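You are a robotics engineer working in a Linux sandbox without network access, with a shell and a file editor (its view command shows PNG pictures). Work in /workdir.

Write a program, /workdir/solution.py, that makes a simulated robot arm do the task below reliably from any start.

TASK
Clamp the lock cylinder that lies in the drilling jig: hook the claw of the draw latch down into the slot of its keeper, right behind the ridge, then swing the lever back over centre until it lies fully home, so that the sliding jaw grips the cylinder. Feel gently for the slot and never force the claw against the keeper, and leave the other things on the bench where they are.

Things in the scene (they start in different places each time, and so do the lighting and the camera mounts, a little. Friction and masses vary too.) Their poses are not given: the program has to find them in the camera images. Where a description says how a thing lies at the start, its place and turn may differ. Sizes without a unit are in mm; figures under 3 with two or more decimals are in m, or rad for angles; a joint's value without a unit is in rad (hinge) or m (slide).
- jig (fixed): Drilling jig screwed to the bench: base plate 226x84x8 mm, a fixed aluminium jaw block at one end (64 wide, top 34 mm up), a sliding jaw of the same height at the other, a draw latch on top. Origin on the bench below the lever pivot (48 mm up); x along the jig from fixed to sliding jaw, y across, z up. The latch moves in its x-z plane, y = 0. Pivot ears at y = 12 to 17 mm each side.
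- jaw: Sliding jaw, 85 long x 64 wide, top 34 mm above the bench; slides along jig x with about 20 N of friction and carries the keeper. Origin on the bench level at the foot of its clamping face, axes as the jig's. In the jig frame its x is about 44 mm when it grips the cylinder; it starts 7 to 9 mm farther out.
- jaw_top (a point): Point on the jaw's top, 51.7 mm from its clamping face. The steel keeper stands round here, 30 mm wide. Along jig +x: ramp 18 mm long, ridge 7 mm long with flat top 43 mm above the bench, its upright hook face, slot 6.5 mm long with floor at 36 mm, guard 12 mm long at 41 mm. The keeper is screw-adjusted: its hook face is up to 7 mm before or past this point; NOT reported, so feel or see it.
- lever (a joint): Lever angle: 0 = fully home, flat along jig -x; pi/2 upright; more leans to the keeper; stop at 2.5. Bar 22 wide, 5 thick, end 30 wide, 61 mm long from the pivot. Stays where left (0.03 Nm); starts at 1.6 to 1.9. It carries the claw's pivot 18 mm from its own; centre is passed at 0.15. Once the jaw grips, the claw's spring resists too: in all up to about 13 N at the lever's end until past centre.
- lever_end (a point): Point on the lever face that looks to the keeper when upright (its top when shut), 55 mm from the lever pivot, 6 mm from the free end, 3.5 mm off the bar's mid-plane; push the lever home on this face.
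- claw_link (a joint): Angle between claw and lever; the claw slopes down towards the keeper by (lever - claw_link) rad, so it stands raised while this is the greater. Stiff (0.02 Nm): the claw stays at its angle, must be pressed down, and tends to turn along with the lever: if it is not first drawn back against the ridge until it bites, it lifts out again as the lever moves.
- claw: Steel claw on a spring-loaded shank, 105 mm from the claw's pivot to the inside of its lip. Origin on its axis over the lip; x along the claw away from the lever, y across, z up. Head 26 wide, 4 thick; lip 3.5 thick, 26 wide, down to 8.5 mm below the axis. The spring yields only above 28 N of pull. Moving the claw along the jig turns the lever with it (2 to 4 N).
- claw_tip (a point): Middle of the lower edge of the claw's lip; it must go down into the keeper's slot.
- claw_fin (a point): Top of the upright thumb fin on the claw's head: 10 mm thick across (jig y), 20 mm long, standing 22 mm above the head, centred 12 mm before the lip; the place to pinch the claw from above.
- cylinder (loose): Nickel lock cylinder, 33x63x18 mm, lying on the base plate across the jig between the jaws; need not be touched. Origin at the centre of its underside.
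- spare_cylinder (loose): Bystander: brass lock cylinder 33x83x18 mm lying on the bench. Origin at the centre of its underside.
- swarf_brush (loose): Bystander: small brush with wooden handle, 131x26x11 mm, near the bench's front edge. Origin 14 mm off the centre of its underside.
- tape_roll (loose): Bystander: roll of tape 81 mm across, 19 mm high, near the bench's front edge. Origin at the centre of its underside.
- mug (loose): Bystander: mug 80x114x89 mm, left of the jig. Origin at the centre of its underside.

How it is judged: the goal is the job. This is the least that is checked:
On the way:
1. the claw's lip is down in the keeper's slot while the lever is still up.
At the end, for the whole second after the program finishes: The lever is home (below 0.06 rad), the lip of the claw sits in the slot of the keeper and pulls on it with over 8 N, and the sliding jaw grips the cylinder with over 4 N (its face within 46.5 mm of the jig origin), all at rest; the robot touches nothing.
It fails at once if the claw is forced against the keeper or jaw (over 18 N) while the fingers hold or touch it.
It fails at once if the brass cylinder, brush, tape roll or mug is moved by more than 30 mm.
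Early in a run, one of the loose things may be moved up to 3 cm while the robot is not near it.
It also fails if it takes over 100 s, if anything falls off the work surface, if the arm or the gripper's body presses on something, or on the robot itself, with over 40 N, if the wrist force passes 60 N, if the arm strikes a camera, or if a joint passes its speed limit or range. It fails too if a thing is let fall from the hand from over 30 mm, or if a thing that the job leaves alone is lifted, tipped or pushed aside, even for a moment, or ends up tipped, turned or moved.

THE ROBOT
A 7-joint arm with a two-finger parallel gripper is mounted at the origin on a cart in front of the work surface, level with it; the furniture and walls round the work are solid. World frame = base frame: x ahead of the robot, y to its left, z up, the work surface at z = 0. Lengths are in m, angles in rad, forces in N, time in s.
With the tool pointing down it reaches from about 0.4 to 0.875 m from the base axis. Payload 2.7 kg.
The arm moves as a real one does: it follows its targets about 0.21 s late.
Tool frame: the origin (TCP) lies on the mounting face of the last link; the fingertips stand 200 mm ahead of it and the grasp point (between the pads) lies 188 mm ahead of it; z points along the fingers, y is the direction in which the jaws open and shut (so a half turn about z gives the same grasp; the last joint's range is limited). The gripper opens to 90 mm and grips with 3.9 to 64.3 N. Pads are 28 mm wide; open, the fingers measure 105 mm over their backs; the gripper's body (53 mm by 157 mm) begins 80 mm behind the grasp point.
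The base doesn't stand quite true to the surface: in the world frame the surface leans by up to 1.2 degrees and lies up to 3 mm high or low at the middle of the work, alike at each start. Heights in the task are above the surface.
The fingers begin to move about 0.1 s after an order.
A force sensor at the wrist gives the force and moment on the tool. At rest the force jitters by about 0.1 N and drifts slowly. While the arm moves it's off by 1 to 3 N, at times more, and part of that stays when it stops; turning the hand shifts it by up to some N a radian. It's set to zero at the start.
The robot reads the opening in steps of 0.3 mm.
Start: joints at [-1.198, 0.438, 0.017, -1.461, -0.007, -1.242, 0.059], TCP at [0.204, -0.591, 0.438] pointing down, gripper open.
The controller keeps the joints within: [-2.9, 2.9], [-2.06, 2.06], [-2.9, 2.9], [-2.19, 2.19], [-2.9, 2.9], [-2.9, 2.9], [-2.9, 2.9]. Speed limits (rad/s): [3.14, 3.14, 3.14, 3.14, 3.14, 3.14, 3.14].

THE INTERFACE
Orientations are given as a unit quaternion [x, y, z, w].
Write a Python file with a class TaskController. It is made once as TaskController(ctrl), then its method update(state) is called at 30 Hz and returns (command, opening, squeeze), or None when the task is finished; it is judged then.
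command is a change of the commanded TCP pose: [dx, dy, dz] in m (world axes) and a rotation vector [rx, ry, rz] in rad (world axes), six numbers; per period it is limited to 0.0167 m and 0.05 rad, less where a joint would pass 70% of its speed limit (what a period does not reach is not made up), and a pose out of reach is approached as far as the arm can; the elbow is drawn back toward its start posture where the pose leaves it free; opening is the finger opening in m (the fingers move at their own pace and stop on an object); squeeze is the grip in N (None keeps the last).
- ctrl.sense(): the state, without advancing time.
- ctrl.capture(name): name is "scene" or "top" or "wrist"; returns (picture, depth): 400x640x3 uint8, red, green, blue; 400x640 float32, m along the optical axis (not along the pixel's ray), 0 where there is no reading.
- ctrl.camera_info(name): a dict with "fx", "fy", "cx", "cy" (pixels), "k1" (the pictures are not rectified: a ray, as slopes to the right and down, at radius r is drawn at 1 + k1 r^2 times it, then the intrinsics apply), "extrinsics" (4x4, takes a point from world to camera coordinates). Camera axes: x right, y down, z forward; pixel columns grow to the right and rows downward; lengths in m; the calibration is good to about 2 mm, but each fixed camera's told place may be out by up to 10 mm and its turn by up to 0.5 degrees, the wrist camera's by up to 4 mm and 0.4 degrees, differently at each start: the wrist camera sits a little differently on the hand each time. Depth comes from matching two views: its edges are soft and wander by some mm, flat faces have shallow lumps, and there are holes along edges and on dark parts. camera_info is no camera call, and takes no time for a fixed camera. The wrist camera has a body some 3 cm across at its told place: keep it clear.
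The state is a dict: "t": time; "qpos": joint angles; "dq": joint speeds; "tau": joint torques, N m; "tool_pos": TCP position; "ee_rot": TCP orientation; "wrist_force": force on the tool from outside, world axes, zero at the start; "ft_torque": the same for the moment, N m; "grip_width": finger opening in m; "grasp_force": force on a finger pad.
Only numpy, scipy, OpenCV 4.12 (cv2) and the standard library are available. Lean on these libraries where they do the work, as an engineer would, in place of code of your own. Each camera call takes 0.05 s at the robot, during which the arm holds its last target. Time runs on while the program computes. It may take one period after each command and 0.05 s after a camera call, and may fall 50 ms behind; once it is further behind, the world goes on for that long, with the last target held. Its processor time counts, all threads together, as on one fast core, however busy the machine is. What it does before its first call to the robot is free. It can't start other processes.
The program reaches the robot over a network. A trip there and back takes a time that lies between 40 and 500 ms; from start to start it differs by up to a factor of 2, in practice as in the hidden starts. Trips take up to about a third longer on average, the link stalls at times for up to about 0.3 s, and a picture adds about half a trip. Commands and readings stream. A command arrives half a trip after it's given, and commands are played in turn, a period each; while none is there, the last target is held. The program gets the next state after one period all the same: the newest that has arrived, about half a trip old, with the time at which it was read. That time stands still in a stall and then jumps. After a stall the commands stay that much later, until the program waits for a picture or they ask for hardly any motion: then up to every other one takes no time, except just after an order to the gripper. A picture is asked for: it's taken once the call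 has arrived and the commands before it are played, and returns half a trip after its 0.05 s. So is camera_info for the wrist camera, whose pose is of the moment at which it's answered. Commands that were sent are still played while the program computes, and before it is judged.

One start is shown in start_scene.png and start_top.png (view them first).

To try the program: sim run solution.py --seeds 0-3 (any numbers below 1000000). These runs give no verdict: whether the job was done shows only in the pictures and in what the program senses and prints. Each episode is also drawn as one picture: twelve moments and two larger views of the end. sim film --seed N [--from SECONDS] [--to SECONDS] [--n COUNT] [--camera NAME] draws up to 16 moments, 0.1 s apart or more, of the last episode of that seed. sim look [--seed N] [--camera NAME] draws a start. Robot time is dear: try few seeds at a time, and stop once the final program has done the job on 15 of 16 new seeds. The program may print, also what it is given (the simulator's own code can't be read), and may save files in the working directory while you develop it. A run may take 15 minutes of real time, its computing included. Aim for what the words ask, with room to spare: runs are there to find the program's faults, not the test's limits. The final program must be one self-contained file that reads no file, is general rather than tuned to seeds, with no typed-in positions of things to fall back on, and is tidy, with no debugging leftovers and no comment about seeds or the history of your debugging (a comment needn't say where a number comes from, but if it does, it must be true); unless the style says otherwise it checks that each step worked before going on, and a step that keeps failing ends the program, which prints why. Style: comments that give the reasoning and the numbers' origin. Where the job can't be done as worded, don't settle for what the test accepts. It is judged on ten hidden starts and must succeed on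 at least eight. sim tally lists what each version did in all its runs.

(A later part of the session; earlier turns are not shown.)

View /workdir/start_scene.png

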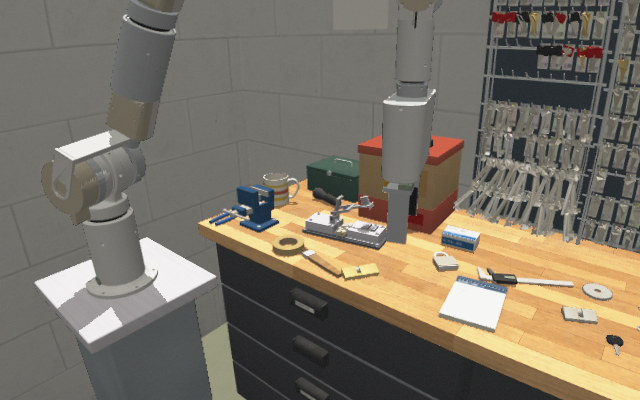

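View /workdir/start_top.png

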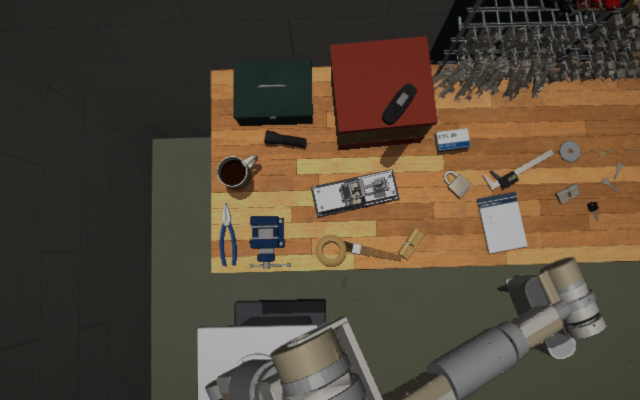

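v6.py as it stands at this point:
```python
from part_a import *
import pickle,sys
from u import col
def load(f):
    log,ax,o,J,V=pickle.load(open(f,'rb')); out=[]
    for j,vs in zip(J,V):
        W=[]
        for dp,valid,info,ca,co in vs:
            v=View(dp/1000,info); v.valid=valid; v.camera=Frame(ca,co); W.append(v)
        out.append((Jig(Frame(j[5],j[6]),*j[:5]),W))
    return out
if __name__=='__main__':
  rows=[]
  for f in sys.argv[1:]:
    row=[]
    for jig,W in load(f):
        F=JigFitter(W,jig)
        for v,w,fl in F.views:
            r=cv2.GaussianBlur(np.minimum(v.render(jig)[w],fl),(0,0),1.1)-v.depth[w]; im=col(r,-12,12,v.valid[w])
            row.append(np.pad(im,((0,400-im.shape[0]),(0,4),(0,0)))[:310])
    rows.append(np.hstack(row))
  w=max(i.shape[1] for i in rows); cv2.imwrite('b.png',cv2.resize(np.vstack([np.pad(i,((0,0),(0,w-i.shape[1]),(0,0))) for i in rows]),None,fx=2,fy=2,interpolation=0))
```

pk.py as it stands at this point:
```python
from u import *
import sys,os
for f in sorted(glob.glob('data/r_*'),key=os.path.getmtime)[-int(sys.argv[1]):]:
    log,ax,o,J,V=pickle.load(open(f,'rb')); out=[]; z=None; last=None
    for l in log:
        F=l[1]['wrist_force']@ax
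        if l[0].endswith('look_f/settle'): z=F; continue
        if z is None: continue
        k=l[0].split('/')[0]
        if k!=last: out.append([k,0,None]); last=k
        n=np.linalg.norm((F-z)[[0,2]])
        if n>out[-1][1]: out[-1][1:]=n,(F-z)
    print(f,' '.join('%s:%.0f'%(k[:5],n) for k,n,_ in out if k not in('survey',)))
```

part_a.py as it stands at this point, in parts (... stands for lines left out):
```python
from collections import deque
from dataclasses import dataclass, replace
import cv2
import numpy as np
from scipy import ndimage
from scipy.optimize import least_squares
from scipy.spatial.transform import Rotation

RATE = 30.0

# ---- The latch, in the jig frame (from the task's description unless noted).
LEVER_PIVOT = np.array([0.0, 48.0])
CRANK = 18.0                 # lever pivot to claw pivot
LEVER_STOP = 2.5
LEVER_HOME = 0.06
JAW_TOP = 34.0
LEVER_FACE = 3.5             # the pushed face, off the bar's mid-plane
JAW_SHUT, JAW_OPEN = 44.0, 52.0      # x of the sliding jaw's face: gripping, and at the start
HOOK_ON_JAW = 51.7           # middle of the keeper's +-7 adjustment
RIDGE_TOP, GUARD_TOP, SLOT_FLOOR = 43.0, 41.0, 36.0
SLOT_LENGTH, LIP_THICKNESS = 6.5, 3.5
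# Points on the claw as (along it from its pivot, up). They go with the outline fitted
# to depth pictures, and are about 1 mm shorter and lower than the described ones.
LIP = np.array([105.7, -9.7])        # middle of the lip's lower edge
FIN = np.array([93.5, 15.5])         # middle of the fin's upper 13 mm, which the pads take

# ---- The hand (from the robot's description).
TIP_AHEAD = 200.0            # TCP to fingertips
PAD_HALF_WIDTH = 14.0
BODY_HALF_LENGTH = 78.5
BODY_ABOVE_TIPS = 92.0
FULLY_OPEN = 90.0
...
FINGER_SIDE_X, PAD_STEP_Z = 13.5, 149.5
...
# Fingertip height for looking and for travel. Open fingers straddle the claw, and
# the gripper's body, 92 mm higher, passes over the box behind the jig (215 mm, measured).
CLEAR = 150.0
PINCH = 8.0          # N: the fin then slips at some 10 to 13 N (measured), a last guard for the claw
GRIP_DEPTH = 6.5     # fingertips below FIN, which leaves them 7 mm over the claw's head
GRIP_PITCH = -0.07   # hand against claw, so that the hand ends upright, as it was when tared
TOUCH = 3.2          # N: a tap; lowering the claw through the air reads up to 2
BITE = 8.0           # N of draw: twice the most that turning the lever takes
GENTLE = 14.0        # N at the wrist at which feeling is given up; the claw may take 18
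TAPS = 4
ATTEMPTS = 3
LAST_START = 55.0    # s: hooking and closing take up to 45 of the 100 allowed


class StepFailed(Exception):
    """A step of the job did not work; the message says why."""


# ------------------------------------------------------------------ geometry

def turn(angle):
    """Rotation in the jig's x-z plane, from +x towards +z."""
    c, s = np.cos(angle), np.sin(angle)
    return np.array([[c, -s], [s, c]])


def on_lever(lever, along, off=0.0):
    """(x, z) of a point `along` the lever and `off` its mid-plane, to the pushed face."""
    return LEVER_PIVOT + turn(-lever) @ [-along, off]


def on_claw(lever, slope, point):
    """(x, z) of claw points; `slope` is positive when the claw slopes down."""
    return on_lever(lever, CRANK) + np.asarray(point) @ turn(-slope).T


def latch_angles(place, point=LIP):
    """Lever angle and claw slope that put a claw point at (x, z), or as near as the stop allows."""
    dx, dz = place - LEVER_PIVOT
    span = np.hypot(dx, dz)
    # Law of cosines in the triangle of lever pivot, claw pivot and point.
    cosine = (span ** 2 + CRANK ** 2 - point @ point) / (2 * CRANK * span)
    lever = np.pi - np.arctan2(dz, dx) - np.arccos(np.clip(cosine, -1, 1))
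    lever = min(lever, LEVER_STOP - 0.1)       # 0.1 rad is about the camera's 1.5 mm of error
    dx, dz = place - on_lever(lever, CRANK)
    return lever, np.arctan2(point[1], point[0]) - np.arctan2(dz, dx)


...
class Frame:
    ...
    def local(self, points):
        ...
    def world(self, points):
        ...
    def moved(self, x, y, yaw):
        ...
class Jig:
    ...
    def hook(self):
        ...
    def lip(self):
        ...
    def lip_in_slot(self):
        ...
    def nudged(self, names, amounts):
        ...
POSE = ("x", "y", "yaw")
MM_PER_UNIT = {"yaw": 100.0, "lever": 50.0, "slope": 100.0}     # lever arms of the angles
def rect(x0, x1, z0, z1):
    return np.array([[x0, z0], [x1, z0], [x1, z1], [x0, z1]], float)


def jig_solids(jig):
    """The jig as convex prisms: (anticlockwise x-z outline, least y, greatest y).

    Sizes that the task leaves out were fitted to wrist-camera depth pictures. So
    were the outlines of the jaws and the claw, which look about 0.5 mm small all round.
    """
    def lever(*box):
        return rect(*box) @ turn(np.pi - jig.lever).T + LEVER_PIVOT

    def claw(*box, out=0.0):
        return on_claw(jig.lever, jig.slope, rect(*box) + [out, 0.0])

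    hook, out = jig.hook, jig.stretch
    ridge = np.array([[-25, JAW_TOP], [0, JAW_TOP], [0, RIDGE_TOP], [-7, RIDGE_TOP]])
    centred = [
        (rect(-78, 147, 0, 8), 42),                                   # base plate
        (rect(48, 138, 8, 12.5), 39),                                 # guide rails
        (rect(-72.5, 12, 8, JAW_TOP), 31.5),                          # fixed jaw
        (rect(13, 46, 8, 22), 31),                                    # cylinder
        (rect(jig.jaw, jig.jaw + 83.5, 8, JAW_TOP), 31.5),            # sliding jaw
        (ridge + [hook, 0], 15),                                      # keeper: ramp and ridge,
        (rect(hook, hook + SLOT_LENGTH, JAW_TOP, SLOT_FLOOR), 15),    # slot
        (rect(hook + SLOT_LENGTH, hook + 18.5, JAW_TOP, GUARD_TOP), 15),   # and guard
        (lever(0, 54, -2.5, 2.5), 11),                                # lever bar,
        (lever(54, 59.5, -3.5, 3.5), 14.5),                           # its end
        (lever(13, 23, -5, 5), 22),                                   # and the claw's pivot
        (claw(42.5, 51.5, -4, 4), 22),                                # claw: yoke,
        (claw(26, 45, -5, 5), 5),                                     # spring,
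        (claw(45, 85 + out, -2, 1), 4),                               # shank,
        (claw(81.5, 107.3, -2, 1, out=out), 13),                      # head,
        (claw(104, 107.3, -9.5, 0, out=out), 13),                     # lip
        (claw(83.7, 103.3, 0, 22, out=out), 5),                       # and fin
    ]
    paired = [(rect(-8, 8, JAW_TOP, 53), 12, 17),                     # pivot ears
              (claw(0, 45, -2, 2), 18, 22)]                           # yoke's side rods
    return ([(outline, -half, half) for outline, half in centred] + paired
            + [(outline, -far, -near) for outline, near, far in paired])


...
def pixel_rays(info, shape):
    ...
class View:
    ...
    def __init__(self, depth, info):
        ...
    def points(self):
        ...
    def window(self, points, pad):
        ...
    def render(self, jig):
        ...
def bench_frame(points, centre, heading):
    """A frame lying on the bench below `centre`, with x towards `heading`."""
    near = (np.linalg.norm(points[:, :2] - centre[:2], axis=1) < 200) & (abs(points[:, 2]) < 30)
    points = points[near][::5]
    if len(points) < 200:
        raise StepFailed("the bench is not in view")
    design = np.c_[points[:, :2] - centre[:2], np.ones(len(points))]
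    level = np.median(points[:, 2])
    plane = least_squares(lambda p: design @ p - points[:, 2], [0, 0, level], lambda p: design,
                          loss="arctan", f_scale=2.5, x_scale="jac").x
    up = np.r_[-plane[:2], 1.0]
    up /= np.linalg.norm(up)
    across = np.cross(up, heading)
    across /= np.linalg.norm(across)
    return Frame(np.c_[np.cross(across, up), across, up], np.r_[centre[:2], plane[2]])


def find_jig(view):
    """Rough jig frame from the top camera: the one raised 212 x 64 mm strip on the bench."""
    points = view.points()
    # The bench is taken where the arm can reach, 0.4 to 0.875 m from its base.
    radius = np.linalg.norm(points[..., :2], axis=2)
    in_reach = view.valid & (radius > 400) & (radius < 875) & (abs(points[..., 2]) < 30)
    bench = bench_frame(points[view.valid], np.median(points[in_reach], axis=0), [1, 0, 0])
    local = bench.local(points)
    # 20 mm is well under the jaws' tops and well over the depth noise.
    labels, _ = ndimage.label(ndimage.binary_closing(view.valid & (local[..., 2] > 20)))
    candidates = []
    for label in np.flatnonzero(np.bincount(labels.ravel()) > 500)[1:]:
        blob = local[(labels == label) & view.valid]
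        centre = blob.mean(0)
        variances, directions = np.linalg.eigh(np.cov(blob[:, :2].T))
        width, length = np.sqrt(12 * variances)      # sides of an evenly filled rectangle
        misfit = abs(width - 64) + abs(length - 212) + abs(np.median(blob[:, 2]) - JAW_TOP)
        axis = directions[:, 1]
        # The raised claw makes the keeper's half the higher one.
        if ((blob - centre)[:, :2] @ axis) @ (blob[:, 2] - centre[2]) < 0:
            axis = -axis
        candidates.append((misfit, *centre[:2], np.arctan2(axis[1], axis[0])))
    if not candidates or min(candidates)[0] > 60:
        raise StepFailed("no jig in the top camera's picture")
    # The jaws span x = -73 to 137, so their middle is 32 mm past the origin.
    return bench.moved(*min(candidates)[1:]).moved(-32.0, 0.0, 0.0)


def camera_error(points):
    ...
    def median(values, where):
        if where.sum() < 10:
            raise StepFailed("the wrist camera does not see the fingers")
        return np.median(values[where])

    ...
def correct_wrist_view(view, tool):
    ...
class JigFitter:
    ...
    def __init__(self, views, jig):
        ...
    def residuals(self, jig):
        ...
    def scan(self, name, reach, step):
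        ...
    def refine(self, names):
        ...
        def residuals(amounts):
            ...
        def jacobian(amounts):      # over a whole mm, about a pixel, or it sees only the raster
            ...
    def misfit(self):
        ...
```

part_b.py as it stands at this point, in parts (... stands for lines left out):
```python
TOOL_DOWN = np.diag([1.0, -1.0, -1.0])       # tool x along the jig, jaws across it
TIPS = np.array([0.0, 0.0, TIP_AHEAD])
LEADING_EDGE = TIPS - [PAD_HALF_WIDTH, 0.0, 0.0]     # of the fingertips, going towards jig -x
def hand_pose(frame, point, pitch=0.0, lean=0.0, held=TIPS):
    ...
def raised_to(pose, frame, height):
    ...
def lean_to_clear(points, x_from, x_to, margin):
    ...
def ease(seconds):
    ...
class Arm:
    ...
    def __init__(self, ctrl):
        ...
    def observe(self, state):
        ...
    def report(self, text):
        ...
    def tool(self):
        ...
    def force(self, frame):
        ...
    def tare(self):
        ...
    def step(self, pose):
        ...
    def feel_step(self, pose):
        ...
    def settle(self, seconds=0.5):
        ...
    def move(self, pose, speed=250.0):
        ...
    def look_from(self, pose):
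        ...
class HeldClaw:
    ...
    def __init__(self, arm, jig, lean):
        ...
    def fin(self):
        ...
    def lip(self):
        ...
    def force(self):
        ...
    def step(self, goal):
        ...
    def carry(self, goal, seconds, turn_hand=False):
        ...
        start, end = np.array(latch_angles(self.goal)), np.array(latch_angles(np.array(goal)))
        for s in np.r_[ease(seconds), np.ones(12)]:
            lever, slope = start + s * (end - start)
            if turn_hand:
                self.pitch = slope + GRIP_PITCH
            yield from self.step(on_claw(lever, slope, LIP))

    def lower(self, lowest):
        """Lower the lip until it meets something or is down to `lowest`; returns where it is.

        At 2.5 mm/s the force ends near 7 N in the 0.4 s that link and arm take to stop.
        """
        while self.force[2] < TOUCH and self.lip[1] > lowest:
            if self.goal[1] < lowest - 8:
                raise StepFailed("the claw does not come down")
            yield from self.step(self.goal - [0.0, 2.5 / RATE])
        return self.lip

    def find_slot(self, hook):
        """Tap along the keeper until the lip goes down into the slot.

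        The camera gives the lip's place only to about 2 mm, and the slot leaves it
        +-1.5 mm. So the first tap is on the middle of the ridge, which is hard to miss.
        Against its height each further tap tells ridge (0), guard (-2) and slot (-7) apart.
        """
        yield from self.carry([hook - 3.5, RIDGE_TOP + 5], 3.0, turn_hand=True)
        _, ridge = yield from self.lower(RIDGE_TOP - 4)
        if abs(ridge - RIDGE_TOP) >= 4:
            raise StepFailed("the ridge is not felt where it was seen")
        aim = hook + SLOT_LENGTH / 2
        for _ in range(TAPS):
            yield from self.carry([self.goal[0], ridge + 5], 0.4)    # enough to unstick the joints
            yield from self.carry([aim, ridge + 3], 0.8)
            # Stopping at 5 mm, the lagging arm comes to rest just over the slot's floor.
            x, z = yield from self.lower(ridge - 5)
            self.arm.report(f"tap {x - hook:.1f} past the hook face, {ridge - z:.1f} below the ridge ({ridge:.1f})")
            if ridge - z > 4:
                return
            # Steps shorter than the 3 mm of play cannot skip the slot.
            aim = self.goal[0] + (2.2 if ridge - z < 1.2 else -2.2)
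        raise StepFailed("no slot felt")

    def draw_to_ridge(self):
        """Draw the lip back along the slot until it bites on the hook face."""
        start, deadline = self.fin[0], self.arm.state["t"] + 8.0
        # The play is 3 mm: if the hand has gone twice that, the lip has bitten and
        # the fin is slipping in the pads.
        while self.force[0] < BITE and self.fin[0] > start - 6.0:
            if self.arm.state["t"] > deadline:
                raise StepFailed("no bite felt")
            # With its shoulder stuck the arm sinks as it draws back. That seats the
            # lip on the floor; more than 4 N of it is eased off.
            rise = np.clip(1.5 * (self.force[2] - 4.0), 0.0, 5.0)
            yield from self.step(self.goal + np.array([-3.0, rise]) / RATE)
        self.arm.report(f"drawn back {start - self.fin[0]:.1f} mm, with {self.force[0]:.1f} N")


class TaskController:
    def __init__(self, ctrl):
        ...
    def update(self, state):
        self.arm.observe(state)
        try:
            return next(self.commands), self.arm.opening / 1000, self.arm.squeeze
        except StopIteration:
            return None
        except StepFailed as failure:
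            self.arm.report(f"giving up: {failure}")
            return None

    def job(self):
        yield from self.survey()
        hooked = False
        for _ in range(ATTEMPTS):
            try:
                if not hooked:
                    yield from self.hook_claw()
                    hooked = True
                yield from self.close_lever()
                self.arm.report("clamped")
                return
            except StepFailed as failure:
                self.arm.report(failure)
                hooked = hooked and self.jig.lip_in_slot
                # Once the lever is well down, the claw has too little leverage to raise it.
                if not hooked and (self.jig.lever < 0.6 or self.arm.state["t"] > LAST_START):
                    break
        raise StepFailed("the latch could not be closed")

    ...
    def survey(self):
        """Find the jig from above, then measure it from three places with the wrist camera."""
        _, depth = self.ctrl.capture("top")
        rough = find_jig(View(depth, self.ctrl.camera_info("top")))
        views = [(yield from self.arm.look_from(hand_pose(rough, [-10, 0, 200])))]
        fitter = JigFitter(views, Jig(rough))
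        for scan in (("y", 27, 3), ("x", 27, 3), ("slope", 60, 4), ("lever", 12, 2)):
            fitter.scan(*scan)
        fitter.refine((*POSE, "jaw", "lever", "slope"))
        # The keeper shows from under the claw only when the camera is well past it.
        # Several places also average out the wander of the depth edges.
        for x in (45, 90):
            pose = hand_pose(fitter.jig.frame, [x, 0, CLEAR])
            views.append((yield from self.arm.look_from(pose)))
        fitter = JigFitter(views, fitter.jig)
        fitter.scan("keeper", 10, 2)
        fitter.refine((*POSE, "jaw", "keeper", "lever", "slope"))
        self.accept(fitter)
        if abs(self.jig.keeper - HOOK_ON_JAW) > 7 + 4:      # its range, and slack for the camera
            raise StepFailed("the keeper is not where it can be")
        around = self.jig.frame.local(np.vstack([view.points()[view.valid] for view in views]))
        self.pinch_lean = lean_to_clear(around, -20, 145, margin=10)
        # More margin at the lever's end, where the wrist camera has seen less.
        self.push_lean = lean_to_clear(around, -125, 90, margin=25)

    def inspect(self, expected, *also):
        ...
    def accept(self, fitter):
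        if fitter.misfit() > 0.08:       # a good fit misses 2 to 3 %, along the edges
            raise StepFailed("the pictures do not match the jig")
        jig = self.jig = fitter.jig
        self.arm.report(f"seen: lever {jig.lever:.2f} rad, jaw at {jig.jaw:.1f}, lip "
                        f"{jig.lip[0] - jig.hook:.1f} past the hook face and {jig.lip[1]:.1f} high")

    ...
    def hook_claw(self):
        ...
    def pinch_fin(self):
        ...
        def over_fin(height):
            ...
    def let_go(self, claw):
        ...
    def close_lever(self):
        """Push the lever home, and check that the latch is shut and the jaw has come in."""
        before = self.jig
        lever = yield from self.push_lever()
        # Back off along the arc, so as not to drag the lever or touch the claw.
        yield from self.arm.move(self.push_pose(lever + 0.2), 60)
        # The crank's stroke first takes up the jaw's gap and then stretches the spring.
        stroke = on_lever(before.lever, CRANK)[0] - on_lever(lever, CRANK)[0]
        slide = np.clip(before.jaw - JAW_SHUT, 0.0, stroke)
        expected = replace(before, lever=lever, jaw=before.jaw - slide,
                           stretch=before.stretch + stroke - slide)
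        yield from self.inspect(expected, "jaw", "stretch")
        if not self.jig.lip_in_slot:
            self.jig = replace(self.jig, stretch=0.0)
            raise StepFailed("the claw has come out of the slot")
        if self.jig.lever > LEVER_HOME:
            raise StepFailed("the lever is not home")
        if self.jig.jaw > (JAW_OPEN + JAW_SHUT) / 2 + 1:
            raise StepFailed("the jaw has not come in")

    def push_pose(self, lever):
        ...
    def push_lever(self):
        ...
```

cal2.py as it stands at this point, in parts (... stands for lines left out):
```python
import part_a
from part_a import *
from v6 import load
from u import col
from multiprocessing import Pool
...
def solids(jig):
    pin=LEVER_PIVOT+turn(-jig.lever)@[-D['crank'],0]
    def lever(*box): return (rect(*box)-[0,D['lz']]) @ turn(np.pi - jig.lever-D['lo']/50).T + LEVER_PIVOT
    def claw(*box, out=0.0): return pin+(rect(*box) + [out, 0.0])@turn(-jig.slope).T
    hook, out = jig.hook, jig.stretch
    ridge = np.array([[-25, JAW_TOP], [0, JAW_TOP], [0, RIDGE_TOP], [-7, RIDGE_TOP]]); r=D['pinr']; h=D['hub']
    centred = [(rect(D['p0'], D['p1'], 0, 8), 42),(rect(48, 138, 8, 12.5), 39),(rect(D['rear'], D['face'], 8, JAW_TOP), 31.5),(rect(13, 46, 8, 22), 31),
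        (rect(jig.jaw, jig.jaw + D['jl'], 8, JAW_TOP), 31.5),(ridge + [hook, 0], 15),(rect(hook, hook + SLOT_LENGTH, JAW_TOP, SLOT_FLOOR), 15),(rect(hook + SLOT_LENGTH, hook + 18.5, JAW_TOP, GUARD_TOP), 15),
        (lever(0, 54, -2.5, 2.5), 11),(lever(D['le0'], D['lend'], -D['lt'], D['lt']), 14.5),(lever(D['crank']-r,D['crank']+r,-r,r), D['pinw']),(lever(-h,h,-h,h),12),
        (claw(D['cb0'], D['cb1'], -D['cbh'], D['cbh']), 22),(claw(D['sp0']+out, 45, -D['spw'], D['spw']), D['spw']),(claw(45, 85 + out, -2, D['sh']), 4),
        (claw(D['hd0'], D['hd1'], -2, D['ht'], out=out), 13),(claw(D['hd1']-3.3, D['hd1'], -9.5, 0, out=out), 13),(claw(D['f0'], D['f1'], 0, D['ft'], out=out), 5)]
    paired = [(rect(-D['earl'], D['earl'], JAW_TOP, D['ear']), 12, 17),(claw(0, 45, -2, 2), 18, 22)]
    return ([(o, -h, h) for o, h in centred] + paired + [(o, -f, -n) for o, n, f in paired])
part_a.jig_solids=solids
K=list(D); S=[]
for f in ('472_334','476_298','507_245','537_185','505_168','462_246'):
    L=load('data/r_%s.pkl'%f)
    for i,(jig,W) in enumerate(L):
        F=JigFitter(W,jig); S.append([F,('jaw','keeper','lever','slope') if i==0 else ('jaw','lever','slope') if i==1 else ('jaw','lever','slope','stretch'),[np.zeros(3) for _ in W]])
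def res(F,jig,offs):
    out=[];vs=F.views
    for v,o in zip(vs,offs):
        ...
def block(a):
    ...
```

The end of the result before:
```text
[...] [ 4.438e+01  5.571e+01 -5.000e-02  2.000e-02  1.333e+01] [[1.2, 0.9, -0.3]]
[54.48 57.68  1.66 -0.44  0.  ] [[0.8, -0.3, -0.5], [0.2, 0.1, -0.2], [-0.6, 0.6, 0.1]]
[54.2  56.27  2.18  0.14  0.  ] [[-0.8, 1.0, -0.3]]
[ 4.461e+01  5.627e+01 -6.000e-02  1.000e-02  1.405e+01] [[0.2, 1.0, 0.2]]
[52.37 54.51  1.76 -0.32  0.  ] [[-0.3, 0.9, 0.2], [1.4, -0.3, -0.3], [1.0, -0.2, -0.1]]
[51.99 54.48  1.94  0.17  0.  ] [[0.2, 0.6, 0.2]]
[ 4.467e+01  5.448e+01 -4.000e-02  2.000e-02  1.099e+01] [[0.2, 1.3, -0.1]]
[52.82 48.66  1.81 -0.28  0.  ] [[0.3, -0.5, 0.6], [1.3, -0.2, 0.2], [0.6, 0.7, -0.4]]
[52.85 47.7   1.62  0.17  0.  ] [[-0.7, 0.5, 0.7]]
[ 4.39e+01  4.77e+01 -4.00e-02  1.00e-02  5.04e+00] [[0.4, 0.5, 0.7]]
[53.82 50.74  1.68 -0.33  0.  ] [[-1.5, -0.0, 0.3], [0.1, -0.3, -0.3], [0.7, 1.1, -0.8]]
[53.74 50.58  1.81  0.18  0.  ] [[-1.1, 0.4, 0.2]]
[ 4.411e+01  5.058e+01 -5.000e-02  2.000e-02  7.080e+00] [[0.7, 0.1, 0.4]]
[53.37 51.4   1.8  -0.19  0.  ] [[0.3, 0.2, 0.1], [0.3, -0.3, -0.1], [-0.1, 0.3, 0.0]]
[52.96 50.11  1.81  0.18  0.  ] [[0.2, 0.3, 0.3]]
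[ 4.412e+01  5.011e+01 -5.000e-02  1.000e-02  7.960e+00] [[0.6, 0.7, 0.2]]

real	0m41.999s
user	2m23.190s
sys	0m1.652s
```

```bash
cd /workdir; python3 - <<'E'
def rep(s,a,b):
    assert s.count(a)==1,a
    return s.replace(a,b)
a=open('part_a.py').read()
a='''"""Clamp the lock cylinder in the drilling jig by closing its draw latch.

1. Find the jig with the top camera, then fit a solid model of it to wrist-camera
   depth pictures. That gives its pose, the lever, the claw and the keeper.
2. Pinch the claw's fin, tap for the slot, and draw the lip back until it bites.
3. Let go and look: the lip must be in the slot.
4. Push the lever home with the closed fingertips, then look again.

Lengths are in mm (m only at the robot's interface), angles in rad, forces in N.
"""
'''+a
a=rep(a,"LEVER_STOP = 2.5\n","CRANK_LAG = 0.05             # the claw pivot lies this far towards home of the bar (fitted to pictures)\nLEVER_STOP = 2.5\n")
a=rep(a,'''# Points on the claw as (along it from its pivot, up). They go with the outline fitted
# to depth pictures, and are about 1 mm shorter and lower than the described ones.
LIP = np.array([105.7, -9.7])        # middle of the lip's lower edge
FIN = np.array([93.5, 15.5])  ''','''# Points on the claw as (along it from its pivot, up). The outline fitted to depth
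# pictures has its axis about 1 mm high, so the lip is that much lower than described.
LIP = np.array([106.5, -9.7])        # middle of the lip's lower edge
FIN = np.array([94.7, 15.5])  ''')
a=rep(a,'''def on_claw(lever''','''def claw_pivot(lever):
    return on_lever(lever - CRANK_LAG, CRANK)


def on_claw(lever''')
a=rep(a,"return on_lever(lever, CRANK) + np","return claw_pivot(lever) + np")
a=rep(a,"place - on_lever(lever, CRANK)","place - claw_pivot(lever)")
a=rep(a,"lever = np.pi - np.arctan2(dz, dx) - np.arccos(np.clip(cosine, -1, 1))","lever = np.pi + CRANK_LAG - np.arctan2(dz, dx) - np.arccos(np.clip(cosine, -1, 1))")
a=rep(a,"min(lever, LEVER_STOP - 0.1)       # 0.1 rad is about the camera's 1.5 mm of error","min(lever, LEVER_STOP - 0.06)      # about 1 mm at the claw, for the camera's error")
a=rep(a,'''    Sizes that the task leaves out were fitted to wrist-camera depth pictures. So
    were the outlines of the jaws and the claw, which look about 0.5 mm small all round.
''','''    The sizes are the task's, completed and trimmed by a fit to wrist-camera depth
    pictures of the open, the hooked and the shut latch.
''')
i=a.index("    centred = ["); j=a.index("    return ([(outline, -half")
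a=a[:i]+'''    centred = [                                                       # (outline, half width)
        (rect(-79.5, 146.5, 0, 8), 42),                               # base plate
        (rect(48, 138, 8, 12.5), 39),                                 # guide rails
        (rect(-74, 11.5, 8, JAW_TOP), 31.5),                          # fixed jaw
        (rect(13, 46, 8, 22), 31),                                    # cylinder
        (rect(jig.jaw, jig.jaw + 85, 8, JAW_TOP), 31.5),              # sliding jaw
        (ridge + [hook, 0], 15),                                      # keeper: ramp and ridge,
        (rect(hook, guard, JAW_TOP, SLOT_FLOOR), 15),                 # slot
        (rect(guard, guard + 12, JAW_TOP, GUARD_TOP), 15),            # and guard
        (lever(-6, 6, -6, 6), 12),                                    # lever: hub,
        (lever(0, 54, -2.5, 2.5), 11),                                # bar,
        (lever(51.5, 61, -3.5, 3.5), 14.5),                           # end
        (lever(13, 21, -4, 4), 22),                                   # and the claw's pivot
        (claw(42, 52, -3.2, 3.2), 22),                                # claw: yoke,
        (claw(27.5 + out, 45, -5.3, 5.3), 5.3),                       # spring,
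        (claw(45, 85 + out, -2, 2.5), 4),                             # shank,
        (claw(82.4, 108, -2, 1, out=out), 13),                        # head,
        (claw(104.7, 108, -9.5, 0, out=out), 13),                     # lip
        (claw(85, 104.3, 0, 22.2, out=out), 5),                       # and fin
    ]
    paired = [(rect(-8, 8, JAW_TOP, 54.5), 12, 17),                   # pivot ears
              (claw(0, 45, -2, 2), 18, 22)]                           # yoke's side rods
'''+a[j:]
a=rep(a,"hook, out = jig.hook, jig.stretch","hook, guard, out = jig.hook, jig.hook + SLOT_LENGTH, jig.stretch")
a=rep(a,"The jaws span x = -73 to 137","The jaws span x = -74 to 137")
a=rep(a,"BITE = 8.0           # N of draw: twice the most that turning the lever takes","BITE = 7.0           # N of draw: clearly more than the 2 to 4 that turning the lever takes")
a=rep(a,"RIDGE_TOP, GUARD_TOP, SLOT_FLOOR = 43.0, 41.0, 36.0\nSLOT_LENGTH, LIP_THICKNESS = 6.5, 3.5","RIDGE_TOP, GUARD_TOP, SLOT_FLOOR = 43.0, 41.0, 36.0\nSLOT_LENGTH = 6.5            # the lip is 3.5 thick, which leaves 3 mm of play")
open('part_a.py','w').write(a)
b=open('part_b.py').read()
i=b.index("        # The play is 3 mm: if the hand"); j=b.index("class TaskController")
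b=b[:i]+'''        while self.arm.state["t"] < deadline:
            draw, _, press = self.force
            travel = start - self.fin[0]
            # Friction on the slot's floor (allowing a coefficient of 0.6) is no bite.
            # If the hand has gone twice the play, the lip has bitten and the fin is slipping.
            if draw - 0.6 * max(press, 0.0) > BITE or travel > 6.0:
                self.arm.report(f"drawn back {travel:.1f} mm, with {draw:.1f} N")
                return
            # With its shoulder stuck the arm sinks as it draws back. That seats the
            # lip on the floor; beyond a light touch it slows down and eases off.
            back = np.interp(press, [2.0, 5.0], [3.0, 1.0])
            rise = np.interp(press, [2.0, 5.0], [0.0, 5.0])
            yield from self.step(self.goal + np.array([-back, rise]) / RATE)
        raise StepFailed("no bite felt")


'''+b[j:]
b=rep(b,"on_lever(before.lever, CRANK)[0] - on_lever(lever, CRANK)[0]","claw_pivot(before.lever)[0] - claw_pivot(lever)[0]")
b=rep(b,"self.jig.lever > LEVER_HOME:","self.jig.lever > LEVER_HOME - 0.02:       # the fit is good to about 0.02 rad")
b=rep(b,"self.jig.jaw > (JAW_OPEN + JAW_SHUT) / 2 + 1:","self.jig.jaw > (JAW_OPEN + JAW_SHUT) / 2:")
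open('part_b.py','w').write(b)
E
cat > t3.py <<'E'
from part_a import *
from v6 import load
rng=np.random.default_rng(1)
for f in ('472_334','476_298','507_245','537_185','505_168','462_246','510_310'):
    L=load('data/r_%s.pkl'%f); j0,W=L[0]
    F=JigFitter(W[:1],Jig(j0.frame.moved(*rng.uniform(-16,16,2),rng.uniform(-.05,.05))))
    for a in (('y',27,3),('x',27,3),('slope',60,4),('lever',12,2)): F.scan(*a)
    F.refine((*POSE,'jaw','lever','slope'))
    F=JigFitter(W,F.jig); F.scan('keeper',10,2); F.refine((*POSE,'jaw','keeper','lever','slope')); j=F.jig
    bad=[]
    for n,a in (('x',6),('y',5),('slope',15),('x',25)):
        F.jig=j.nudged([n],[a]); bad.append(F.misfit())
    F.jig=j
    print(f,(j.frame.origin-j0.frame.origin).round(1),np.round([j.jaw,j.keeper,j.lever,j.slope,F.misfit()],3).tolist(),np.round(bad,2))
    for k,(jj,W) in enumerate(L[1:]):
        F=JigFitter(W,replace(j,lever=jj.lever,slope=jj.slope,stretch=jj.stretch,jaw=44 if k else j.jaw))
        for a in (("slope", 90, 5), ("lever", 30, 3), ("slope", 10, 2)): F.scan(*a)
        F.refine(('lever','slope')+(('jaw','stretch') if k else ())); q=F.jig
        print('     ',np.round([q.jaw,q.lever,q.lip[0]-q.hook,q.lip[1],F.misfit()],2).tolist())
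E
OMP_NUM_THREADS=1 python3 t3.py; cat part_a.py part_b.py dbg.py > e.py; sim run e.py --seeds 8-11; python3 pk.py 4;  python3 pl.py $(ls -t data/r_*|head -1) 10 30
```

View /workdir/a.png

```text
472_334 [ 0.3 -1.9  0. ] [51.984, 56.959, 1.779, -0.471, 0.051] [0.16 0.19 0.11 0.37]
      [51.98, 2.1, 2.7, 36.18, 0.03]
      [43.51, -0.02, 1.49, 36.64, 0.02]
476_298 [-0.  -0.8  0. ] [53.867, 57.387, 1.682, -0.45, 0.034] [0.15 0.19 0.1  0.38]
      [53.87, 2.18, 1.8, 36.27, 0.04]
      [43.72, -0.0, 1.62, 36.1, 0.02]
507_245 [ 0.1 -0.2 -0. ] [52.664, 55.204, 1.817, -0.309, 0.044] [0.15 0.2  0.1  0.35]
      [52.66, 1.98, 1.34, 35.93, 0.02]
      [44.11, -0.01, 1.11, 35.85, 0.02]
537_185 [-0.3 -0.5 -0. ] [53.155, 47.981, 1.855, -0.271, 0.029] [0.15 0.2  0.09 0.36]
      [53.16, 1.64, 2.04, 36.63, 0.04]
      [43.66, -0.01, 2.76, 37.21, 0.02]
505_168 [ 0.1  0.1 -0. ] [54.046, 50.784, 1.709, -0.314, 0.04] [0.15 0.21 0.1  0.36]
      [54.05, 1.83, 1.8, 36.59, 0.03]
      [44.98, -0.05, 1.96, 37.12, 0.01]
462_246 [ 0.1 -0.1  0. ] [53.343, 51.298, 1.849, -0.185, 0.031] [0.15 0.2  0.08 0.35]
      [53.34, 1.85, 2.48, 37.09, 0.02]
      [44.58, -0.02, 1.97, 36.84, 0.02]
510_310 [-0.1 -0.7 -0. ] [51.563, 53.434, 1.766, -0.35, 0.03] [0.14 0.19 0.09 0.36]
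      [51.56, 1.9, 3.06, 36.8, 0.04]
      [43.25, -0.05, 2.34, 35.07, 0.01]
seed 8: ran (40.54 s, 2.44 s of it while the program computed)
  peaks (forces smoothed over 0.04 s; joint_speed as a share of its limit): {'wrist_N': 12.56, 'joint_speed': 0.29}
  printed:
          keeper 56.3 slope -0.26 stretch 0.0 misfit 0.036 [ 517. -245.    2.] yaw -18 lean 0.00 0.00
      7.4 s  seen: lever 1.83 rad, jaw at 52.4, lip 0.5 past the hook face and 83.3 high
     22.8 s  tap 4.2 past the hook face, 5.1 below the ridge (44.2)
     24.1 s  drawn back 0.4 mm, with 7.9 N
          keeper 56.3 slope 0.17 stretch 0.0 misfit 0.031 [ 517. -245.    2.] yaw -18 lean 0.00 0.10
     27.1 s  seen: lever 2.06 rad, jaw at 52.4, lip 2.2 past the hook face and 36.3 high
          keeper 56.3 slope 0.01 stretch 13.7 misfit 0.007 [ 517. -245.    1.] yaw -18 lean 0.00 0.10
     38.7 s  seen: lever -0.01 rad, jaw at 43.1, lip 2.7 past the hook face and 36.0 high
     38.7 s  clamped
seed 9: ran (42.68 s, 2.58 s of it while the program computed)
  peaks (forces smoothed over 0.04 s; joint_speed as a share of its limit): {'wrist_N': 19.24, 'joint_speed': 0.38}
  printed:
          keeper 45.8 slope -0.48 stretch 0.0 misfit 0.040 [ 506. -242.    3.] yaw 11 lean 0.00 0.00
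      7.9 s  seen: lever 1.65 rad, jaw at 53.9, lip 0.1 past the hook face and 106.2 high
     24.9 s  tap 3.8 past the hook face, 5.1 below the ridge (42.1)
     27.0 s  drawn back 0.4 mm, with 7.2 N
          keeper 45.8 slope 0.20 stretch 0.0 misfit 0.028 [ 506. -242.    2.] yaw 11 lean 0.01 0.10
     30.1 s  seen: lever 1.54 rad, jaw at 53.9, lip 1.3 past the hook face and 35.3 high
          keeper 45.8 slope 0.00 stretch 3.6 misfit 0.022 [ 506. -242.    2.] yaw 11 lean 0.01 0.10
     40.9 s  seen: lever -0.08 rad, jaw at 44.6, lip 1.9 past the hook face and 35.9 high
     40.9 s  clamped
seed 10: ran (42.88 s, 2.58 s of it while the program computed)
  peaks (forces smoothed over 0.04 s; joint_speed as a share of its limit): {'wrist_N': 16.2, 'joint_speed': 0.38}
  printed:
          keeper 49.7 slope -0.52 stretch 0.0 misfit 0.047 [ 527. -381.    2.] yaw -14 lean 0.00 0.00
      7.4 s  seen: lever 1.76 rad, jaw at 54.2, lip -4.1 past the hook face and 110.2 high
     24.3 s  tap 3.7 past the hook face, 5.0 below the ridge (43.7)
     27.0 s  drawn back 1.3 mm, with 9.5 N
          keeper 49.7 slope 0.18 stretch 0.0 misfit 0.022 [ 527. -381.    2.] yaw -14 lean 0.00 0.30
     30.2 s  seen: lever 1.77 rad, jaw at 54.2, lip 1.8 past the hook face and 37.4 high
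          keeper 49.7 slope -0.00 stretch 8.6 misfit 0.031 [ 527. -381.    1.] yaw -14 lean 0.00 0.30
     41.0 s  seen: lever -0.04 rad, jaw at 45.8, lip 1.6 past the hook face and 37.0 high
     41.0 s  clamped
seed 11: ran (42.02 s, 2.65 s of it while the program computed)
  peaks (forces smoothed over 0.04 s; joint_speed as a share of its limit): {'wrist_N': 13.04, 'joint_speed': 0.3}
  printed:
          keeper 51.3 slope -0.28 stretch 0.0 misfit 0.032 [ 517. -205.    2.] yaw -19 lean 0.00 0.00
      7.4 s  seen: lever 1.90 rad, jaw at 52.5, lip 6.1 past the hook face and 85.6 high
     23.2 s  tap 5.2 past the hook face, 5.1 below the ridge (44.5)
     26.4 s  drawn back 1.4 mm, with 8.2 N
          keeper 51.3 slope 0.21 stretch 0.0 misfit 0.034 [ 517. -205.    1.] yaw -19 lean 0.00 0.10
     29.2 s  seen: lever 1.81 rad, jaw at 52.5, lip 1.7 past the hook face and 34.2 high
          keeper 51.3 slope 0.01 stretch 8.5 misfit 0.011 [ 517. -205.    2.] yaw -19 lean 0.00 0.10
     40.1 s  seen: lever -0.03 rad, jaw at 43.7, lip 1.9 past the hook face and 35.6 high
     40.1 s  clamped
seed 8 drawn, picture: /workdir/pics/film_22_8.png
seed 9 drawn, picture: /workdir/pics/film_22_9.png
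seed 10 drawn, picture: /workdir/pics/film_22_10.png
seed 11 drawn, picture: /workdir/pics/film_22_11.png
4 run
data/r_517_205.pkl down:2 pinch:1 carry:4 lower:5 carry:8 lower:3 draw_:9 let_g:9 push_:12 move:13 inspe:9 :0
data/r_506_242.pkl down:2 pinch:2 carry:5 lower:5 carry:8 lower:3 draw_:8 let_g:9 push_:10 move:19 inspe:19 :0
data/r_517_245.pkl down:2 pinch:3 carry:4 lower:4 carry:8 lower:3 draw_:8 let_g:10 push_:13 move:13 inspe:6 :0
data/r_527_381.pkl down:2 pinch:1 carry:5 lower:5 carry:9 lower:3 draw_:10 let_g:11 push_:14 move:14 inspe:14 :0
```

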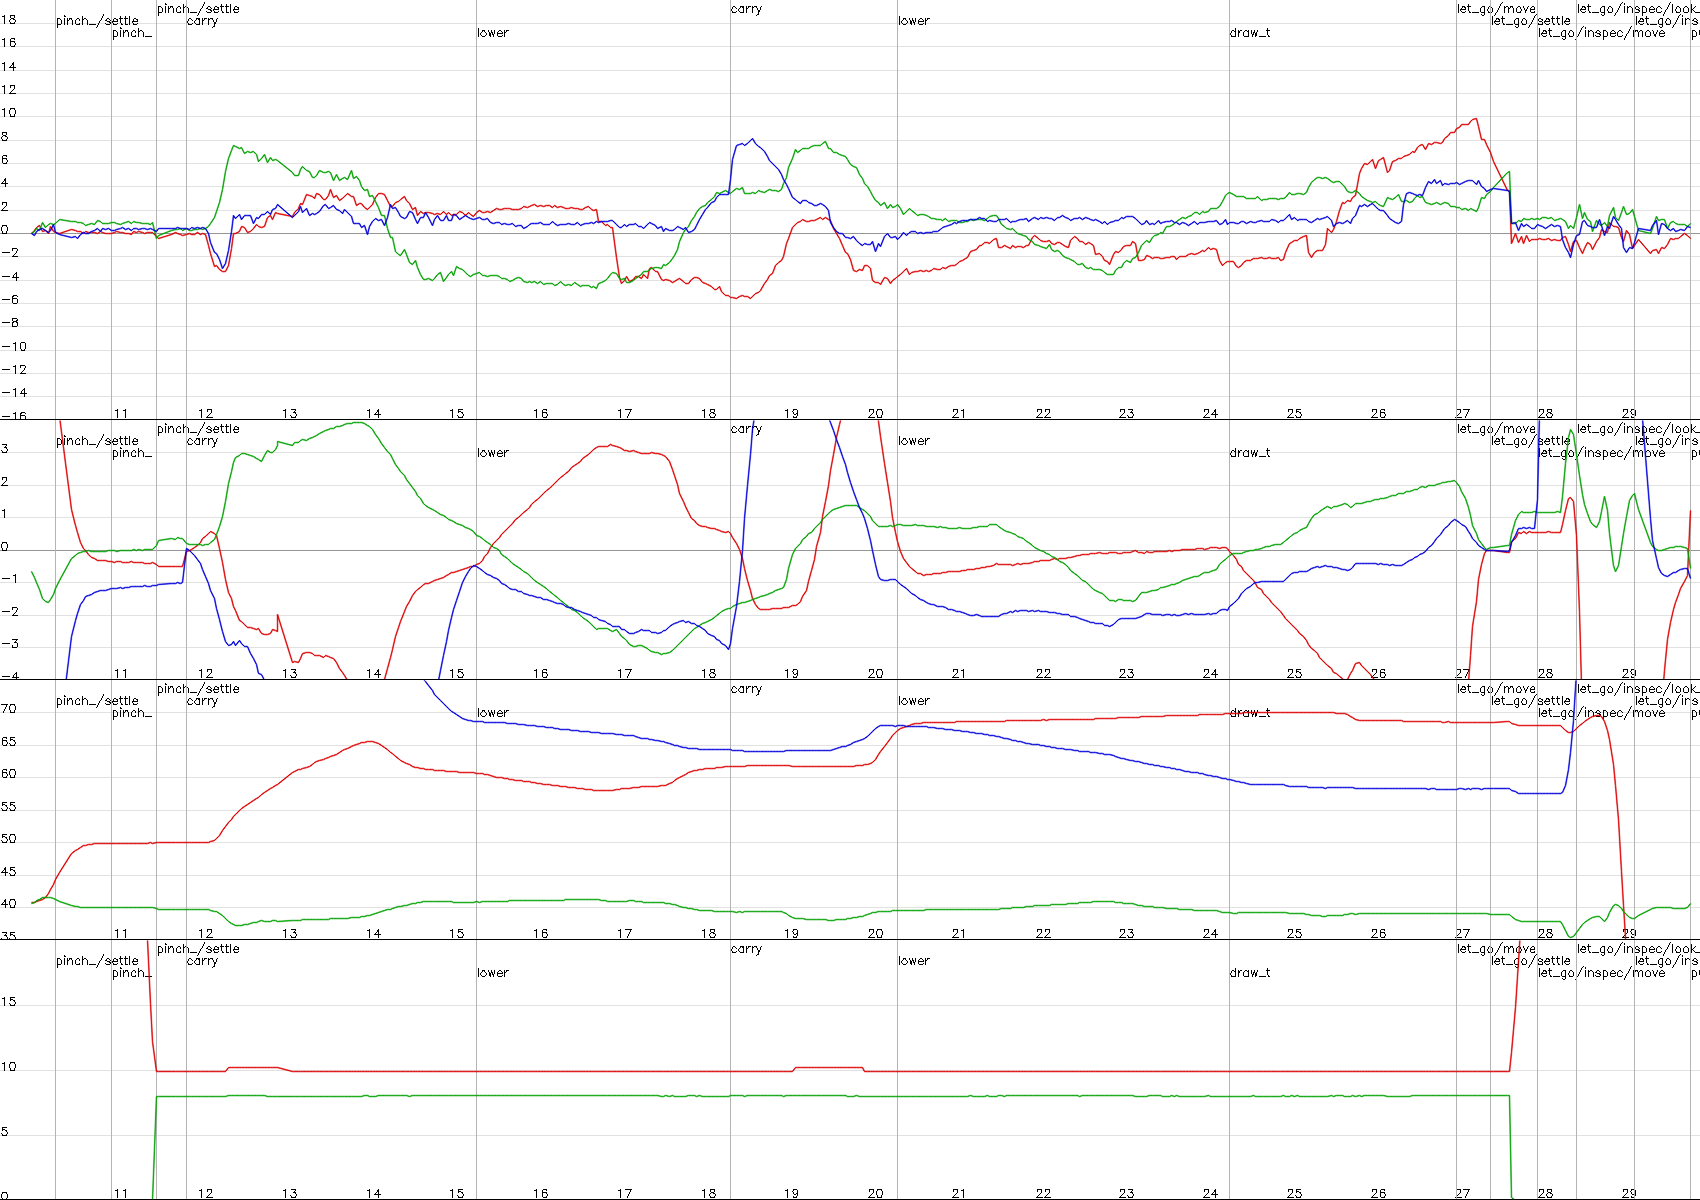

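```bash
cd /workdir; python3 - <<'E'
def rep(s,a,b):
    assert s.count(a)==1,a
    return s.replace(a,b)
a=open('part_a.py').read()
a=rep(a,'''class StepFailed(Exception):
    """A step of the job did not work; the message says why."""
''','''class StepFailed(Exception):
    """A step of the job did not work but may be tried again; the message says why."""


class GiveUp(Exception):
    """The job cannot safely go on; the message says why."""
''')
a=rep(a,'StepFailed("the bench is','GiveUp("the bench is')
a=rep(a,'StepFailed("no jig in','GiveUp("no jig in')
a=rep(a,'StepFailed("the wrist camera does','GiveUp("the wrist camera does')
a=rep(a,"TAPS = 4\nATTEMPTS = 3\nLAST_START = 55.0    # s: hooking and closing take up to 45 of the 100 allowed","TAPS = 4             # in 2.2 mm steps these cover an error of 8 mm\nATTEMPTS = 3\nLAST_START = 63.0    # s: hooking and closing take about 35 of the 100 allowed")
open('part_a.py','w').write(a)
b=open('part_b.py').read()
b=rep(b,'''    def lower(self, lowest):''','''    def lift_clear(self, ridge):
        """Raise the lip straight up until it is measured to be well over the ridge's height."""
        if self.lip[1] < ridge + 2:
            yield from self.carry([self.goal[0], ridge + 5], 0.4)    # mostly enough to unstick the joints
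        while self.lip[1] < ridge + 2:
            if self.goal[1] > ridge + 15:
                raise StepFailed("the claw does not come up")
            yield from self.step(self.goal + [0.0, 6.0 / RATE])

    def lower(self, lowest):''')
b=rep(b,'''        yield from self.carry([hook - 3.5''','''        yield from self.lift_clear(RIDGE_TOP)        # it may be down from an earlier attempt
        yield from self.carry([hook - 3.5''')
b=rep(b,'''        aim = hook + SLOT_LENGTH / 2
''','''        aim = hook + SLOT_LENGTH / 2 + 0.5           # pushed forward, the fin lags a little in the pads
''')
b=rep(b,'''            yield from self.carry([self.goal[0], ridge + 5], 0.4)    # enough to unstick the joints
''','''            yield from self.lift_clear(ridge)
''')
b=rep(b,'''            self.arm.report(f"tap {x - hook:.1f} past the hook face, {ridge - z:.1f} below the ridge ({ridge:.1f})")''','''            self.arm.report(f"tap: {x - hook:.1f} past the hook face, {ridge - z:.1f} below the ridge")''')
b=rep(b,'''            # Steps shorter than the 3 mm of play cannot skip the slot.
            aim = self.goal[0] + (2.2''','''            # Steps shorter than the 3 mm of play cannot skip the slot. The arm's miss
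            # of its aim repeats only in part, so half of it is allowed for.
            aim = (aim + x) / 2 + (2.2''')
b=rep(b,'''        except StepFailed as failure:
            self.arm.report(f"giving up''','''        except GiveUp as failure:
            self.arm.report(f"giving up''')
b=rep(b,'StepFailed("the latch could not','GiveUp("the latch could not')
b=rep(b,'StepFailed("the keeper is not','GiveUp("the keeper is not')
b=rep(b,'''        if fitter.misfit() > 0.08:       # a good fit misses 2 to 3 %, along the edges
            raise StepFailed(''','''        # A good fit misses up to 5 % of the pixels, along the edges; 6 mm off, 15 %.
        if fitter.misfit() > 0.11:
            raise GiveUp(''')
open('part_b.py','w').write(b)
E
cat > f1.py <<'E'

_f=HeldClaw.find_slot
HeldClaw.find_slot=lambda s,h:_f(s,h+3.5)
E
cat > f2.py <<'E'

_f=HeldClaw.find_slot
HeldClaw.find_slot=lambda s,h:_f(s,h-3.2)
E
cat > f3.py <<'E'

_d=HeldClaw.draw_to_ridge; _n=[0]
def _dd(s):
    _n[0]+=1
    if _n[0]>1: yield from _d(s)
    else: yield from s.carry(s.goal+[1.2,1.5],.5)
HeldClaw.draw_to_ridge=_dd
E
for i in 1 2 3; do cat part_a.py part_b.py dbg.py f$i.py > e$i.py; sim run e$i.py --seeds $((11+i)); done; python3 pk.py 3
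cat > clr.py <<'E'
from v6 import *
import glob,os
for f in sorted(glob.glob('data/r_*'),key=os.path.getmtime)[-int(sys.argv[1]):]:
    log=pickle.load(open(f,'rb'))[0]; L=load(f); fr=L[0][0].frame
    P=np.vstack([v.points()[v.valid][::7] for _,W in L for v in W]); Q=fr.local(P); k=(Q[:,2]>100)&(abs(Q[:,1])>50)&(Q[:,2]<260); P=P[k]
    best={}
    for l in log[::5]:
        st=l[1]; T=Frame(Rotation.from_quat(st['ee_rot']).as_matrix(),st['tool_pos']*1e3); q=abs(T.local(P)-[0,0,54])-[26.5,78.5,54]
        d=np.partition(np.linalg.norm(np.maximum(q,0),axis=1),8)[8]; k=l[0].split('/')[0][:5]; best[k]=min(best.get(k,999),d)
    q=np.array([l[1]['qpos'] for l in log]); m=min(best,key=best.get)
    print(f,'min clearance %.0f in %s'%(best[m],m),'joint margin',(np.array([2.9,2.06,2.9,2.19,2.9,2.9,2.9])-abs(q).max(0)).min().round(2))
E
python3 clr.py 13
```

```text
seed 12: ran (75.73 s, 2.81 s of it while the program computed)
  peaks (forces smoothed over 0.04 s; joint_speed as a share of its limit): {'wrist_N': 19.77, 'joint_speed': 0.33}
  printed:
          keeper 49.7 slope -0.11 stretch 0.0 misfit 0.032 [ 474. -241.    1.] yaw 11 lean 0.00 0.00
      7.1 s  seen: lever 1.89 rad, jaw at 54.0, lip 8.1 past the hook face and 67.2 high
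     22.8 s  tap: 5.3 past the hook face, 1.5 below the ridge
     27.5 s  tap: 3.1 past the hook face, 1.5 below the ridge
     34.3 s  tap: 1.2 past the hook face, 5.1 below the ridge
     37.0 s  drawn back 4.2 mm, with 7.1 N
          keeper 49.7 slope 0.14 stretch 0.0 misfit 0.013 [ 474. -241.    1.] yaw 11 lean 0.00 0.00
     39.9 s  seen: lever 1.74 rad, jaw at 54.0, lip 2.5 past the hook face and 40.9 high
     39.9 s  the lip is not in the slot
     57.4 s  tap: 0.2 past the hook face, 5.0 below the ridge
     59.5 s  drawn back 1.4 mm, with 10.9 N
          keeper 49.7 slope 0.20 stretch 0.0 misfit 0.015 [ 474. -241.    2.] yaw 11 lean 0.00 0.00
     62.5 s  seen: lever 1.81 rad, jaw at 54.0, lip 2.4 past the hook face and 35.3 high
          keeper 49.7 slope 0.00 stretch 8.6 misfit 0.011 [ 474. -241.    1.] yaw 11 lean 0.00 0.00
     73.8 s  seen: lever -0.04 rad, jaw at 45.0, lip 2.5 past the hook face and 36.3 high
     73.8 s  clamped
seed 12 drawn, picture: /workdir/pics/film_23_12.png
1 run
seed 13: ran (44.92 s, 2.27 s of it while the program computed)
  peaks (forces smoothed over 0.04 s; joint_speed as a share of its limit): {'wrist_N': 17.41, 'joint_speed': 0.34}
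  printed:
          keeper 52.0 slope -0.52 stretch 0.0 misfit 0.033 [ 506. -351.    2.] yaw 9 lean 0.00 0.00
      6.9 s  seen: lever 1.69 rad, jaw at 52.5, lip -6.0 past the hook face and 110.4 high
     21.1 s  tap: 4.6 past the hook face, 0.2 below the ridge
     27.0 s  tap: 5.6 past the hook face, 5.1 below the ridge
     28.8 s  drawn back 0.5 mm, with 7.2 N
          keeper 52.0 slope 0.18 stretch 0.0 misfit 0.032 [ 506. -351.    2.] yaw 9 lean 0.00 0.00
     31.8 s  seen: lever 1.85 rad, jaw at 52.5, lip 2.6 past the hook face and 36.9 high
          keeper 52.0 slope -0.00 stretch 9.2 misfit 0.015 [ 506. -351.    2.] yaw 9 lean 0.00 0.00
     43.0 s  seen: lever -0.00 rad, jaw at 43.8, lip 2.0 past the hook face and 37.6 high
     43.0 s  clamped
seed 13 drawn, picture: /workdir/pics/film_24_13.png
1 run
seed 14: ran (73.33 s, 3.82 s of it while the program computed)
  peaks (forces smoothed over 0.04 s; joint_speed as a share of its limit): {'wrist_N': 17.27, 'joint_speed': 0.33}
  printed:
          keeper 45.3 slope -0.40 stretch 0.0 misfit 0.036 [ 503. -257.    2.] yaw 14 lean 0.00 0.00
      8.0 s  seen: lever 1.76 rad, jaw at 54.1, lip 5.1 past the hook face and 97.9 high
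     24.7 s  tap: 3.8 past the hook face, 5.1 below the ridge
          keeper 45.3 slope 0.17 stretch 0.0 misfit 0.022 [ 503. -257.    2.] yaw 14 lean 0.03 0.08
     28.7 s  seen: lever 1.68 rad, jaw at 54.1, lip 4.8 past the hook face and 37.9 high
          keeper 45.3 slope -0.32 stretch -1.3 misfit 0.022 [ 503. -257.    2.] yaw 14 lean 0.03 0.08
     34.8 s  seen: lever 1.19 rad, jaw at 52.8, lip -2.8 past the hook face and 88.3 high
     34.8 s  the claw has come out of the slot
     49.2 s  tap: 4.7 past the hook face, -0.1 below the ridge
     55.8 s  tap: 7.5 past the hook face, 5.1 below the ridge
     57.9 s  drawn back 0.6 mm, with 7.6 N
          keeper 45.3 slope 0.19 stretch 0.0 misfit 0.021 [ 503. -257.    2.] yaw 14 lean 0.03 0.08
     61.0 s  seen: lever 1.55 rad, jaw at 52.8, lip 3.3 past the hook face and 36.3 high
          keeper 45.3 slope -0.00 stretch 3.5 misfit 0.016 [ 503. -257.    2.] yaw 14 lean 0.03 0.08
     71.4 s  seen: lever -0.03 rad, jaw at 44.6, lip 2.1 past the hook face and 37.2 high
     71.4 s  clamped
seed 14 drawn, picture: /workdir/pics/film_25_14.png
1 run
data/r_474_241.pkl down:2 pinch:1 carry:4 lower:5 lift_:9 carry:4 lower:4 lift_:7 carry:3 lower:5 lift_:8 carry:3 lower:4 draw_:8 let_g:9 down:2 pinch:1 lift_:3 carry:4 lower:5 lift_:9 carry:4 lower:4 draw_:13 let_g:13 push_:11 move:20 inspe:19 :0
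data/r_506_351.pkl down:3 pinch:2 carry:6 lower:5 lift_:8 carry:4 lower:4 lift_:7 carry:3 lower:4 draw_:7 let_g:8 push_:12 move:18 inspe:17 :1
data/r_503_257.pkl down:1 pinch:3 carry:5 lower:6 lift_:9 carry:4 lower:3 _dd:3 let_g:3 push_:2 move:2 inspe:1 down:2 pinch:3 carry:4 lower:7 lift_:8 carry:5 lower:4 lift_:8 carry:3 lower:4 _dd:8 let_g:10 push_:9 move:18 inspe:16 :0
data/r_505_168.pkl min clearance 25 in carry joint margin 0.22
data/r_472_335.pkl min clearance 57 in let_g joint margin 0.25
data/r_537_185.pkl min clearance 9 in down joint margin 0.18
data/r_507_245.pkl min clearance 11 in down joint margin 0.07
data/r_472_334.pkl min clearance 56 in carry joint margin 0.22
data/r_476_298.pkl min clearance 58 in push_ joint margin 0.21
data/r_517_205.pkl min clearance 26 in push_ joint margin 0.29
data/r_506_242.pkl min clearance 13 in carry joint margin 0.14
data/r_517_245.pkl min clearance 28 in push_ joint margin 0.3
data/r_527_381.pkl min clearance 17 in down joint margin 0.27
data/r_474_241.pkl min clearance 45 in lower joint margin 0.13
data/r_506_351.pkl min clearance 21 in lower joint margin 0.3
data/r_503_257.pkl min clearance 14 in let_g joint margin 0.14
```

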